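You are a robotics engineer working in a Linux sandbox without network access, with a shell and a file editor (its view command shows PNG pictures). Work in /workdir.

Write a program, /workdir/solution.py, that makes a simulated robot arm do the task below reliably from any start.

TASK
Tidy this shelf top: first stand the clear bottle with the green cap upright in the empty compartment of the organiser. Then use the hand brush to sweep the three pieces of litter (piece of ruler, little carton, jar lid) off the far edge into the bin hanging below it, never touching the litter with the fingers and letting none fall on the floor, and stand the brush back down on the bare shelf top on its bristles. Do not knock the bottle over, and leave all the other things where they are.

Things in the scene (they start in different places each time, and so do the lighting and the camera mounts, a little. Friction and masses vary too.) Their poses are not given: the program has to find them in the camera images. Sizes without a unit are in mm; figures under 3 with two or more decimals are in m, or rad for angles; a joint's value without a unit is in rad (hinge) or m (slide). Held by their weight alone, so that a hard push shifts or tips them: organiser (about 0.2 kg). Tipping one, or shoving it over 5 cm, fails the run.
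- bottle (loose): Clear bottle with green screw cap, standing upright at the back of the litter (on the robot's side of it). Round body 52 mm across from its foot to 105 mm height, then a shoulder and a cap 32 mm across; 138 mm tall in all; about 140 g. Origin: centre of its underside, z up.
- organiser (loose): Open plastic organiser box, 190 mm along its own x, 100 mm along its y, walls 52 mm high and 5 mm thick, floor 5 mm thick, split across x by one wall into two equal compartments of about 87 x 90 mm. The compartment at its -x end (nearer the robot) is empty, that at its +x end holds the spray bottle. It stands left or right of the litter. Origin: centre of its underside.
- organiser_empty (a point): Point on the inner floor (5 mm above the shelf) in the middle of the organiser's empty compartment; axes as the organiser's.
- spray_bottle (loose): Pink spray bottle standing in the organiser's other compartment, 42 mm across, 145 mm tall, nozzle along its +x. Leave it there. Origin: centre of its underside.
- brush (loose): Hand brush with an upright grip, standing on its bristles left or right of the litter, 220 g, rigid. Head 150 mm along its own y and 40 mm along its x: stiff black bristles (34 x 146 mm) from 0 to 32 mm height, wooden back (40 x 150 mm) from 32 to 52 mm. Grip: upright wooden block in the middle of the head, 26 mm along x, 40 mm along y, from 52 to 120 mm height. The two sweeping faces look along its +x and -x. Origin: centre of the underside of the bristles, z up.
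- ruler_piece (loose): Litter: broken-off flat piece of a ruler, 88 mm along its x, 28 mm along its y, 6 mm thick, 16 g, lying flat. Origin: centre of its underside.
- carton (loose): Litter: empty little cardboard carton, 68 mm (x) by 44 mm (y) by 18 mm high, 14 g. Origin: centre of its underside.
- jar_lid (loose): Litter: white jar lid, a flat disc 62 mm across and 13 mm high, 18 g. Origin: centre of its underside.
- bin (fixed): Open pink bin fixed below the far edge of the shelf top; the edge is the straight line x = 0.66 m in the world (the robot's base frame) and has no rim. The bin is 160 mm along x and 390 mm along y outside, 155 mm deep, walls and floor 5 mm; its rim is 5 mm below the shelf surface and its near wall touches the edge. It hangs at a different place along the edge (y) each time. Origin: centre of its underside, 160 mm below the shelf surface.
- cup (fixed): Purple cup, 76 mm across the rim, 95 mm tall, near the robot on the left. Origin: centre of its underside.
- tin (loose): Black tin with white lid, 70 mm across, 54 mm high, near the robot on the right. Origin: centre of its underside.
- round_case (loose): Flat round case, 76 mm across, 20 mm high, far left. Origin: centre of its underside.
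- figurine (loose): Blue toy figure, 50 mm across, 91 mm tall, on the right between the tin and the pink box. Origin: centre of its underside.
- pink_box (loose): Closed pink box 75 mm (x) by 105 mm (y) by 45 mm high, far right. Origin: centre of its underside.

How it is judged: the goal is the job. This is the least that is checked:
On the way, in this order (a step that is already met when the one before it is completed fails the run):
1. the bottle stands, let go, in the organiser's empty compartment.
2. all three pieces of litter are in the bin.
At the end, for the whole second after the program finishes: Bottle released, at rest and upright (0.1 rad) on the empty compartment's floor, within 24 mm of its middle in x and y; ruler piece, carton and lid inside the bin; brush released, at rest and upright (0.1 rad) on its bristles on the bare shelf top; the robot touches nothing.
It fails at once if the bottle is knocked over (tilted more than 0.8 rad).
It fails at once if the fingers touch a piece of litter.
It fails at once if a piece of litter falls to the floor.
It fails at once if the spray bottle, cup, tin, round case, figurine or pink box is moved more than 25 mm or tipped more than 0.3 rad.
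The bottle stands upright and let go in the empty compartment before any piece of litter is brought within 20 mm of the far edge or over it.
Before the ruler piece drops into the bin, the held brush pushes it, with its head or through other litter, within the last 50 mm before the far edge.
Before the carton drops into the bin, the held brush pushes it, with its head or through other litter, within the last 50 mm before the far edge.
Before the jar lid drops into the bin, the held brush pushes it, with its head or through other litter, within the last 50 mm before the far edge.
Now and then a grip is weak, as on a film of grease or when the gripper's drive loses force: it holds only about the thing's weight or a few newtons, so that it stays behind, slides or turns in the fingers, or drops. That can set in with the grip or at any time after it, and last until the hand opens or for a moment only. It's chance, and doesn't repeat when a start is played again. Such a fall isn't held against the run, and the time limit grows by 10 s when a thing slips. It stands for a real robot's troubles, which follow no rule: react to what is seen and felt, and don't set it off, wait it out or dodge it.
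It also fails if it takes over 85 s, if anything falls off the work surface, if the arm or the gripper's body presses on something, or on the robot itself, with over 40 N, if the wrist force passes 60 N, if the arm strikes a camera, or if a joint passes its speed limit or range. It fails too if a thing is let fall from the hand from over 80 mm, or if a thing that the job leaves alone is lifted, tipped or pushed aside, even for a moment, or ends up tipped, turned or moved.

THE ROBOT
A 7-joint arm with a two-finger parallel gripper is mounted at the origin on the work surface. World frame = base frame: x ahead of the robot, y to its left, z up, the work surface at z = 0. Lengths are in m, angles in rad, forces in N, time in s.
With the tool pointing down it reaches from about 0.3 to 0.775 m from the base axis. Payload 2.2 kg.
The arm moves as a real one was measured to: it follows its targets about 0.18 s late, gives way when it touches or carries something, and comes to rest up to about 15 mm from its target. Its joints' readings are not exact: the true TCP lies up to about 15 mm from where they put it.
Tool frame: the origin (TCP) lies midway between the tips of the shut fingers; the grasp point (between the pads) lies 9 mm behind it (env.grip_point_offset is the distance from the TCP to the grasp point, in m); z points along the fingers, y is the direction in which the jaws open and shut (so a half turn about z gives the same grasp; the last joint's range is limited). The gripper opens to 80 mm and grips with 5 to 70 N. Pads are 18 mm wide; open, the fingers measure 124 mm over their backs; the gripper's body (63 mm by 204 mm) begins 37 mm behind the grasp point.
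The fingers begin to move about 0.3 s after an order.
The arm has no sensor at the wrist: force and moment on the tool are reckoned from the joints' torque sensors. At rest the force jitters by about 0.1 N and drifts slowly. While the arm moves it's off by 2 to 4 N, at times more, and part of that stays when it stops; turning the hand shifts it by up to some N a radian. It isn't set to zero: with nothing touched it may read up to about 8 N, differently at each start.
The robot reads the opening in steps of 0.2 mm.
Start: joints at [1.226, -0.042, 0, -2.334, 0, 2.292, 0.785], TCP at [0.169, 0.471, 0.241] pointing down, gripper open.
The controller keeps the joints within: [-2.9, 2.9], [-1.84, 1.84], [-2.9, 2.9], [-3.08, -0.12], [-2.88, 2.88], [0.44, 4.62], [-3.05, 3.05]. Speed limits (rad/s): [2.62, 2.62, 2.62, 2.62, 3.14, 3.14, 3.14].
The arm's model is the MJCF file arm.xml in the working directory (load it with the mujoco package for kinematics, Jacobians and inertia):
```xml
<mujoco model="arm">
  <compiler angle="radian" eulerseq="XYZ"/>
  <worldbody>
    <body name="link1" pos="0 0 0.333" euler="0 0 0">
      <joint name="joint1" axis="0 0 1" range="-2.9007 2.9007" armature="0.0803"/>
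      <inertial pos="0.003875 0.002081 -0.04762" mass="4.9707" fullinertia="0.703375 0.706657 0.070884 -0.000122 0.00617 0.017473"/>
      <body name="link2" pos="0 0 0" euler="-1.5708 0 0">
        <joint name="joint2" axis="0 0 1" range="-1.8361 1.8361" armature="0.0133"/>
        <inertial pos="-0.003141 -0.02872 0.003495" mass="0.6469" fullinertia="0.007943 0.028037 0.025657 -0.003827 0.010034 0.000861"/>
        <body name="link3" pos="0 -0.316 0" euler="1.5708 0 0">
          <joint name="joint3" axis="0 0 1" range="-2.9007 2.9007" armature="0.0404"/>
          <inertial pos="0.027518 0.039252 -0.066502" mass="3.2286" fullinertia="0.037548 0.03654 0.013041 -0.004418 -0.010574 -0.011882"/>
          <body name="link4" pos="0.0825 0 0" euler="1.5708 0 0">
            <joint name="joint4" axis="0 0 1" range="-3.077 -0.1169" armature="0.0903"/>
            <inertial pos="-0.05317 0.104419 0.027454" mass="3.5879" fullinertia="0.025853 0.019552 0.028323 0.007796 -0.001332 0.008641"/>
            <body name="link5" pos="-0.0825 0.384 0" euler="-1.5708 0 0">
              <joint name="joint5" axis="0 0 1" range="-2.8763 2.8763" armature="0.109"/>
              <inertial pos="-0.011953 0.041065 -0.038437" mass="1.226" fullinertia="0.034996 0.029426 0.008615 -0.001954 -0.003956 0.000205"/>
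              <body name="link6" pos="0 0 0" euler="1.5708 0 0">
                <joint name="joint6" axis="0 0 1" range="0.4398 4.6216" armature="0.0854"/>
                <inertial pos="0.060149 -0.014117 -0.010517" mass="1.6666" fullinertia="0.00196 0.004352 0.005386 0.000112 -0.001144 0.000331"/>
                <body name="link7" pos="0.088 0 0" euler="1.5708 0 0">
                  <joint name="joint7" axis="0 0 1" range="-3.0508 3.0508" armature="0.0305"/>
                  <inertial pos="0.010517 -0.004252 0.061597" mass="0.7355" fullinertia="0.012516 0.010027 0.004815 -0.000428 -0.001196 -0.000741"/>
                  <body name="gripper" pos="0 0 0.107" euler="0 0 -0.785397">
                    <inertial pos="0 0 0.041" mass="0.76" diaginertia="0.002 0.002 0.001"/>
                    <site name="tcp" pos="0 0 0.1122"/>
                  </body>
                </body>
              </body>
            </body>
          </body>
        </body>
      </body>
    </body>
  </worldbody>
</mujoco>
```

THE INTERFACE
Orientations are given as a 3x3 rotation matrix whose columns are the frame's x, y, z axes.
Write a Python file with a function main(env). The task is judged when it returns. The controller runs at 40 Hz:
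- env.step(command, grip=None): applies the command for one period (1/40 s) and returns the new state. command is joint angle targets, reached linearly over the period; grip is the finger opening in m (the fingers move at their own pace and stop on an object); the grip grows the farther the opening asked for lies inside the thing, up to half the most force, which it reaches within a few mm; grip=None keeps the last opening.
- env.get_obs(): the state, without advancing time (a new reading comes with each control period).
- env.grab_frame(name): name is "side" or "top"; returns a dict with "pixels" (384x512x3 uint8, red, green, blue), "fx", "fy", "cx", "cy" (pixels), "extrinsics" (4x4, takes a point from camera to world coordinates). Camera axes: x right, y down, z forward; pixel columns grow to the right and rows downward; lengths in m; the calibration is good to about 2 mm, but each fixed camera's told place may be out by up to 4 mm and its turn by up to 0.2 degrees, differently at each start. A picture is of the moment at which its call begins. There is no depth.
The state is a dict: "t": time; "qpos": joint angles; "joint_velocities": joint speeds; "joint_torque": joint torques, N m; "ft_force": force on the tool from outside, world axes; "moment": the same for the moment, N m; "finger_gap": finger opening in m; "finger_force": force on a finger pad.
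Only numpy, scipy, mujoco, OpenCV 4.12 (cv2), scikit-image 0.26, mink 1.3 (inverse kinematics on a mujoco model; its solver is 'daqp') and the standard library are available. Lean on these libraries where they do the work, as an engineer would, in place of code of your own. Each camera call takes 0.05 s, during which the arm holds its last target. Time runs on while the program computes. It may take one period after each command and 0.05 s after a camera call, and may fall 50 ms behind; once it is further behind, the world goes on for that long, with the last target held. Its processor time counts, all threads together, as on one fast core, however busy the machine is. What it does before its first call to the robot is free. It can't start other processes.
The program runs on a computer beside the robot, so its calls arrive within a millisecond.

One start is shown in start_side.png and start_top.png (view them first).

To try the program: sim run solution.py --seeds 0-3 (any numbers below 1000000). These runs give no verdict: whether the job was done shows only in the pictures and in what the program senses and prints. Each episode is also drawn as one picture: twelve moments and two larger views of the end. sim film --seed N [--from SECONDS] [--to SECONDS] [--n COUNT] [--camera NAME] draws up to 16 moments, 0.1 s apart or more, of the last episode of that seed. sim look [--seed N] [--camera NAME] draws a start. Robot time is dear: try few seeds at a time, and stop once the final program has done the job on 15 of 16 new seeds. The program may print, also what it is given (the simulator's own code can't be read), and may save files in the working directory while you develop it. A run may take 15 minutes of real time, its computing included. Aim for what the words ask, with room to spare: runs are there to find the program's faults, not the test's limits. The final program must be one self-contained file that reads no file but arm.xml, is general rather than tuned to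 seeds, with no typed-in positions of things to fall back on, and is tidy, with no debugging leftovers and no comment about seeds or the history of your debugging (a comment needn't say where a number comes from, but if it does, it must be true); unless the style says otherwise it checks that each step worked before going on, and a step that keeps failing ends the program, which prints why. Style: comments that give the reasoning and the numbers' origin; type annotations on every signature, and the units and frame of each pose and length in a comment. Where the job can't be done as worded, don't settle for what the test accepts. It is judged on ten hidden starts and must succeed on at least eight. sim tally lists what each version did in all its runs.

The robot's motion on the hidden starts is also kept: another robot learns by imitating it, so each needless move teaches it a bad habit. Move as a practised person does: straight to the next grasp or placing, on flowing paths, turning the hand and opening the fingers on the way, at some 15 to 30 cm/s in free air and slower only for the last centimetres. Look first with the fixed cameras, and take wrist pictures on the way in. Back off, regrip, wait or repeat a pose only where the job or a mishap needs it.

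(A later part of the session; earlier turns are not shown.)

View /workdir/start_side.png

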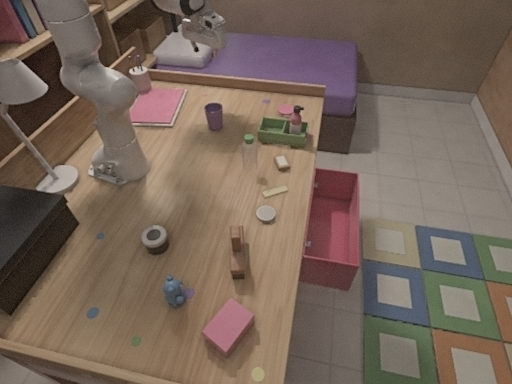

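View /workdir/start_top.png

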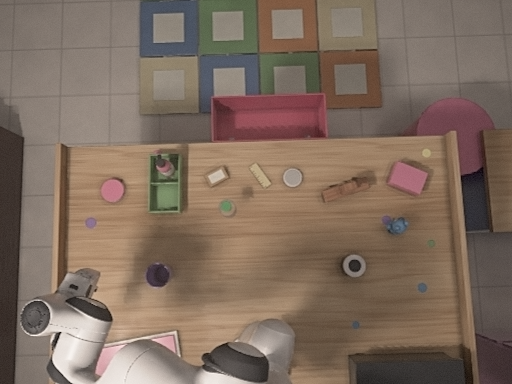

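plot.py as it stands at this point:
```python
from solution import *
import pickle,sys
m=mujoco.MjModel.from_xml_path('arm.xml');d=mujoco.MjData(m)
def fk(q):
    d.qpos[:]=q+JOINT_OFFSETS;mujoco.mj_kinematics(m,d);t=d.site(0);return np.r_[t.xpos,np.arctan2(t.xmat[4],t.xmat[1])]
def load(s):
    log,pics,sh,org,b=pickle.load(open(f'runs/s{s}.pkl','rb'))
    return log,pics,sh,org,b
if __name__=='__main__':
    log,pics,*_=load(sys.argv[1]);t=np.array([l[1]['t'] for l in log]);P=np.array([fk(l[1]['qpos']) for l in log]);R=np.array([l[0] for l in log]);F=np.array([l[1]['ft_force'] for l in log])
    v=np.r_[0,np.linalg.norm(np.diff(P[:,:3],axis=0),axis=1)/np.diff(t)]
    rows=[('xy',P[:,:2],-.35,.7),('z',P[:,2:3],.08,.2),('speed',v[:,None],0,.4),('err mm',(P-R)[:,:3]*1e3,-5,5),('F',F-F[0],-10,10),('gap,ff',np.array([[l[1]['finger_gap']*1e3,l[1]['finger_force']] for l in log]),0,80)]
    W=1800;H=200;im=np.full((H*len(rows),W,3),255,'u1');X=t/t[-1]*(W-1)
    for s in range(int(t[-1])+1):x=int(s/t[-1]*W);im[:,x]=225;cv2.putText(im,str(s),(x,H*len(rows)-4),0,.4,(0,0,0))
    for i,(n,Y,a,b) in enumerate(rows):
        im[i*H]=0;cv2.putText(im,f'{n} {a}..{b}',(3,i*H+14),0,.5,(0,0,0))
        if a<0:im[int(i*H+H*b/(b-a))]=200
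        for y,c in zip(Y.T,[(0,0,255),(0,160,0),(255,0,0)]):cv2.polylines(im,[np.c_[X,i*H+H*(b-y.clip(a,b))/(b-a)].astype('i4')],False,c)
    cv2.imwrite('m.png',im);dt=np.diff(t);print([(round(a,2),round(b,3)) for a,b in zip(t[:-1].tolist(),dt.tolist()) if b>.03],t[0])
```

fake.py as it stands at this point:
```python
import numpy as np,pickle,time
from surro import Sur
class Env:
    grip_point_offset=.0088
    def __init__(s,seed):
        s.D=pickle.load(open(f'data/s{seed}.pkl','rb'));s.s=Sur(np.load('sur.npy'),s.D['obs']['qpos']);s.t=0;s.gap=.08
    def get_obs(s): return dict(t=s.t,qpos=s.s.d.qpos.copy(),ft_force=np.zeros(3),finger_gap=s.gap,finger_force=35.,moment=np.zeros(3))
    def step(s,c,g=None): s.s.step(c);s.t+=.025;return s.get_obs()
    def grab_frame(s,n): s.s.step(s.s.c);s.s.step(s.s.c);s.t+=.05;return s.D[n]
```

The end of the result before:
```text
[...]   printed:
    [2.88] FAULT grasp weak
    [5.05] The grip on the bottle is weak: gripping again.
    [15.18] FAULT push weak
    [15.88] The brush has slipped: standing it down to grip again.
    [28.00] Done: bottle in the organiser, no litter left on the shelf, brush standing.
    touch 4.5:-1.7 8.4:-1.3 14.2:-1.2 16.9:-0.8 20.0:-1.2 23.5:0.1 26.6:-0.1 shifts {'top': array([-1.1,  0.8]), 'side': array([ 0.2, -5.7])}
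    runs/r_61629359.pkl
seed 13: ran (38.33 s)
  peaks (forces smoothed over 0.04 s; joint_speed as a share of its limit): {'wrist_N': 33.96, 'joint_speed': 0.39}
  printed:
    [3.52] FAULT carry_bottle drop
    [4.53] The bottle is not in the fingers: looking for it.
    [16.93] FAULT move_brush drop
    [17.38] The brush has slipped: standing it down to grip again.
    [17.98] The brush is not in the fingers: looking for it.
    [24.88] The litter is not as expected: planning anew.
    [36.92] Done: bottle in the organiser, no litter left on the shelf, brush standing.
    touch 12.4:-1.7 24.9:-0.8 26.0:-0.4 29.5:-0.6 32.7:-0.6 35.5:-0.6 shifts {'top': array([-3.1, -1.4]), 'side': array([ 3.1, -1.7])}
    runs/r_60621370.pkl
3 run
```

```bash
cd /workdir; python plot.py 13; sim film --seed 13 --from 16.5 --to 27 --n 16
```

View /workdir/m.png

```text
[(2.65, 0.075), (7.42, 0.125), (8.7, 0.075), (15.43, 0.075), (21.07, 0.125), (24.23, 0.075), (24.35, 0.075), (25.4, 0.075), (25.52, 0.075), (28.82, 0.075), (28.95, 0.075), (32.1, 0.075), (32.23, 0.075), (34.85, 0.075), (34.98, 0.075)] 0.125
picture: /workdir/pics/part_0_13.png
```

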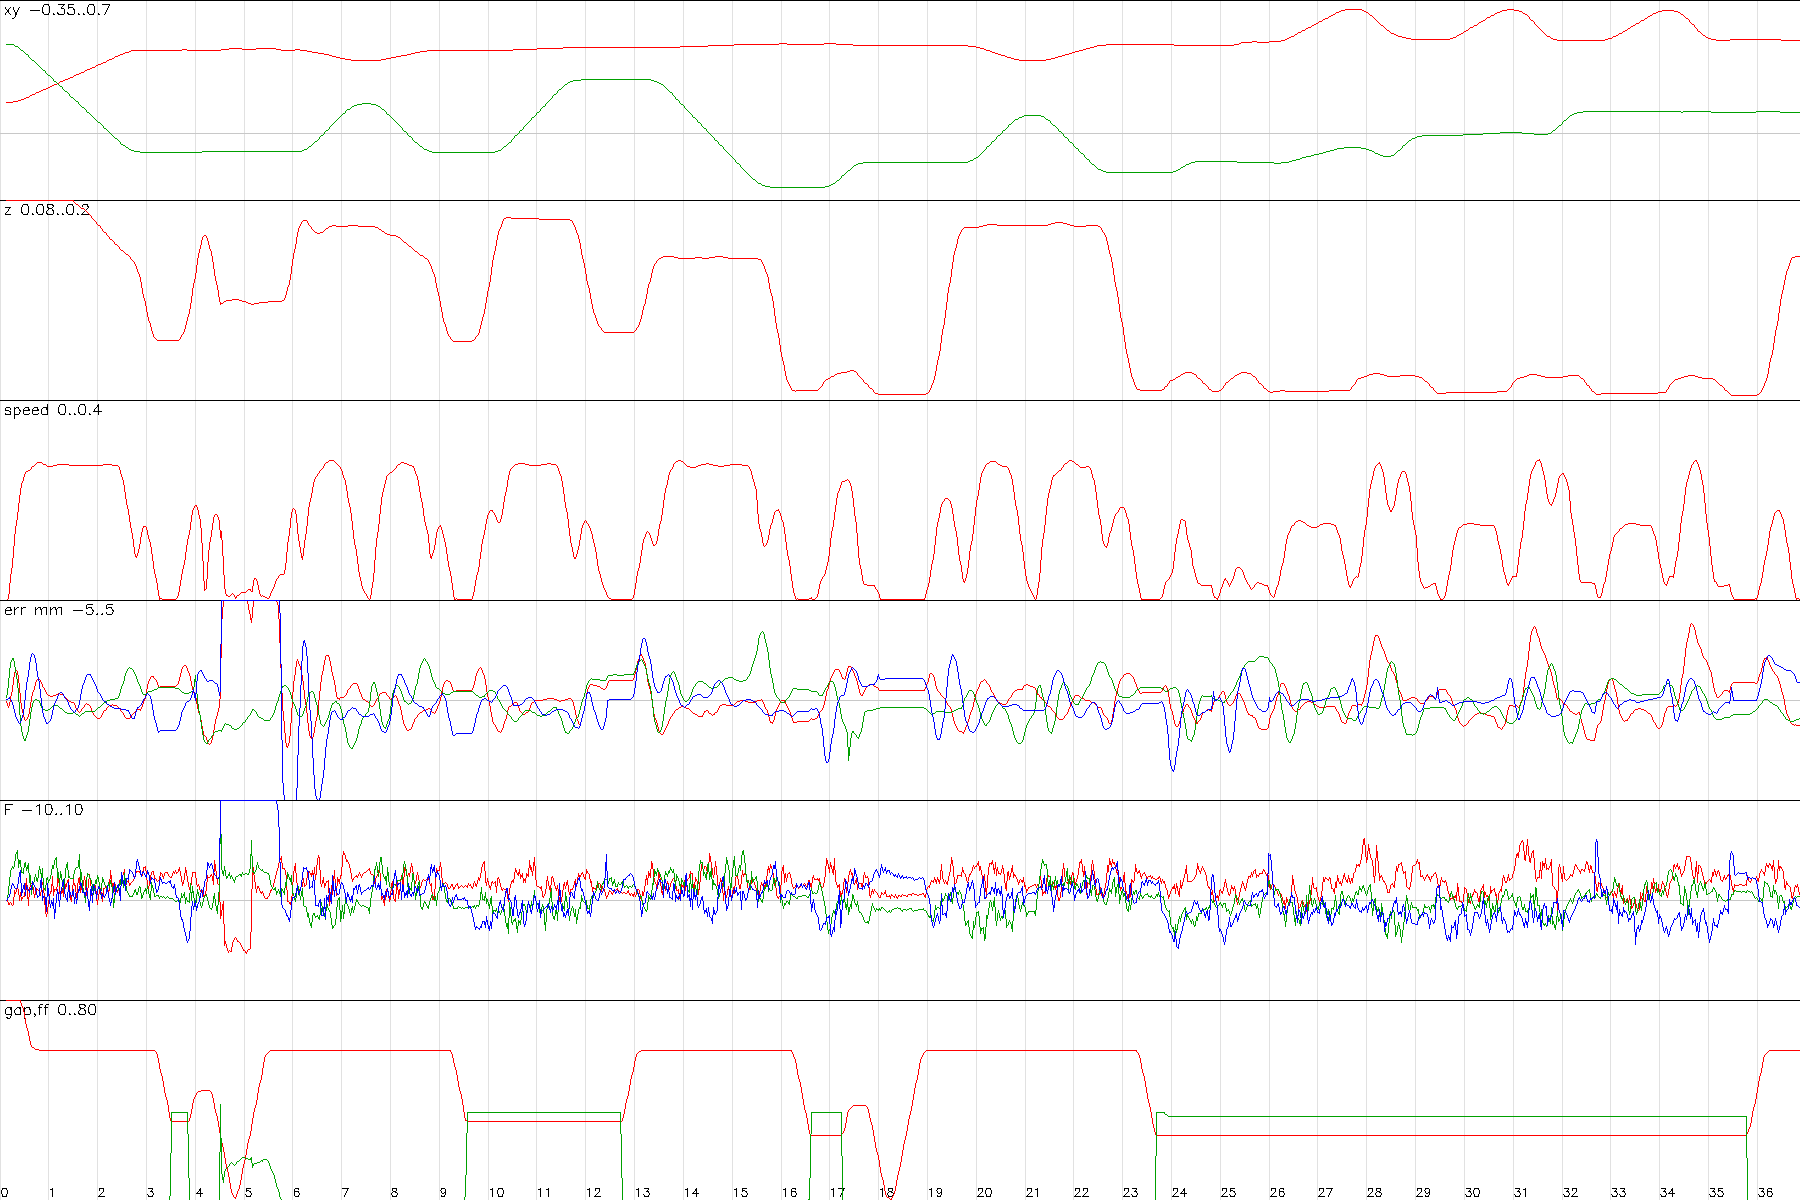

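View /workdir/pics/part_0_13.png

```bash
cd /workdir; cat > looks.py <<'E'
from plot import *
import fake
np.set_printoptions(precision=0,suppress=True,linewidth=220)
arm=Arm(fake.Env(0));ims=[]
for s in sys.argv[1:]:
    log,pics,sh,org,b=load(s);print('seed',s)
    for k,(n,o,f) in enumerate(pics[:-2]):
        if 0<k and o['t']<9:continue
        arm.state=o;P=Picture(f,sh[n]);brush=arm.pose()[[0,1,3]]
        if k and arm.pose()[2]>.14:continue
        hid=organiser_shroud(org)+arm.solids()+[prism(placed(rectangle((.05,.16)),brush),0,.062)]
        L=find_litter(P,LITTER_AREA,hid);print('  %.1f'%o['t'],n,*[(p.kind.name[:3],p.pose[:2]*1e3,p.whole) for p in L])
        A=(.38,.7,-.28,.28);im=P.plan(f['pixels'],A,.013).astype('f4');im[...,2]+=70*P.plan(P.cover(hid),A,.013)
        im=np.ascontiguousarray(im[::-1,::-1,::-1].clip(0,255).astype('u1'));cv2.putText(im,'%s %.1f'%(s,o['t']),(3,14),0,.5,(255,255,255))
        if k:ims.append(im)
while len(ims)%6:ims.append(ims[0]*0)
cv2.imwrite('m.png',np.vstack([np.hstack(ims[i:i+6]) for i in range(0,len(ims),6)]))
E
python looks.py 13 7 10 8 9 11 | sed 's/array//g'
```

View /workdir/m.png

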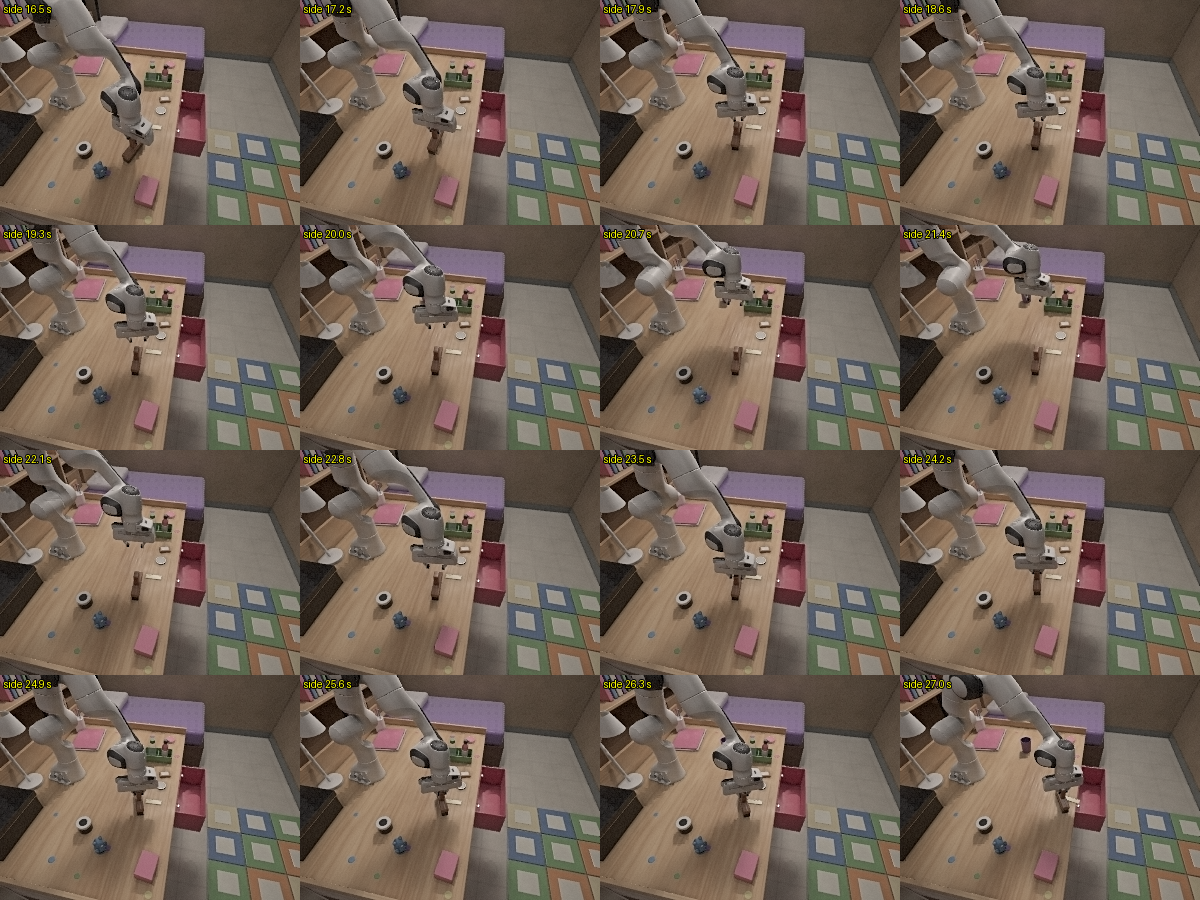

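```text
seed 13
  0.0 top ('jar', ([554.,  12.]), True) ('rul', ([ 535., -115.]), True) ('rul', ([ 449., -110.]), True) ('car', ([564., 113.]), True)
  24.2 top ('jar', ([554.,  12.]), True) ('car', ([564., 113.]), True)
  24.4 side ('car', ([ 548., -125.]), True) ('car', ([572., 116.]), False)
  25.4 top ('jar', ([554.,  12.]), False) ('car', ([564., 113.]), True)
  25.5 side ('car', ([ 548., -125.]), True)
  28.8 top ('car', ([564., 113.]), False)
  28.9 side ('jar', ([556.,   9.]), False)
  32.1 top
  32.2 side ('car', ([563., 114.]), True)
  34.9 top
  35.0 side
seed 7
  0.0 top ('jar', ([550., 122.]), True) ('rul', ([ 535., -131.]), True) ('car', ([526.,  -0.]), True)
  10.5 top ('jar', ([550., 122.]), True) ('car', ([526.,  -0.]), True)
  10.6 side ('rul', ([ 541., -137.]), False)
  18.0 top ('jar', ([552., 125.]), False)
  18.1 side ('car', ([527.,   0.]), True)
  21.4 top
  21.6 side ('jar', ([551., 122.]), False)
  24.2 top
  24.3 side
seed 10
  0.0 top ('jar', ([537., 127.]), True) ('rul', ([ 532., -113.]), True) ('car', ([544.,  -4.]), True)
  13.5 top ('rul', ([ 533., -113.]), True) ('car', ([545.,  -4.]), True)
  13.6 side ('jar', ([536., 127.]), False) ('rul', ([ 533., -114.]), True) ('car', ([544.,  -4.]), True)
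  19.4 top ('rul', ([ 533., -113.]), False)
  19.5 side ('rul', ([ 531., -116.]), True) ('car', ([546.,  -3.]), True)
  22.9 top
  23.0 side ('rul', ([ 535., -113.]), True)
  26.0 top
  26.1 side
seed 8
  0.0 top ('jar', ([ 560., -132.]), True) ('rul', ([526.,  -9.]), True) ('car', ([549., 121.]), True)
  11.0 top ('rul', ([525.,  -9.]), True) ('car', ([549., 121.]), True)
  11.2 side ('jar', ([ 561., -134.]), False)
  14.5 top ('car', ([553., 123.]), False)
  14.6 side ('rul', ([530., -10.]), False)
  18.4 top
  18.5 side ('car', ([549., 121.]), True)
  21.2 top
  21.4 side
seed 9
  0.0 top ('jar', ([561., 111.]), True) ('rul', ([560.,  10.]), True) ('car', ([ 536., -117.]), True)
  11.1 top ('rul', ([559.,   9.]), True) ('car', ([ 535., -116.]), True)
  11.2 side ('jar', ([562., 110.]), False) ('rul', ([560.,   8.]), True) ('car', ([ 536., -115.]), True)
  14.3 top ('car', ([ 538., -118.]), False)
  14.4 side ('rul', ([560.,   9.]), True) ('car', ([ 536., -116.]), True)
  17.7 top
  17.8 side ('car', ([ 536., -116.]), True)
  20.7 top
  20.9 side
seed 11
  0.0 top ('jar', ([537.,   1.]), True) ('rul', ([558., 112.]), True) ('rul', ([453.,   1.]), True) ('car', ([ 563., -131.]), True)
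  10.6 top ('jar', ([537.,   1.]), True) ('rul', ([558., 111.]), True)
  10.7 side ('car', ([ 563., -129.]), True)
  14.0 top ('rul', ([566., 113.]), False)
  14.1 side ('jar', ([538.,   0.]), False)
  17.4 top
  17.5 side ('rul', ([563., 112.]), True)
  20.2 top
  20.3 side
```

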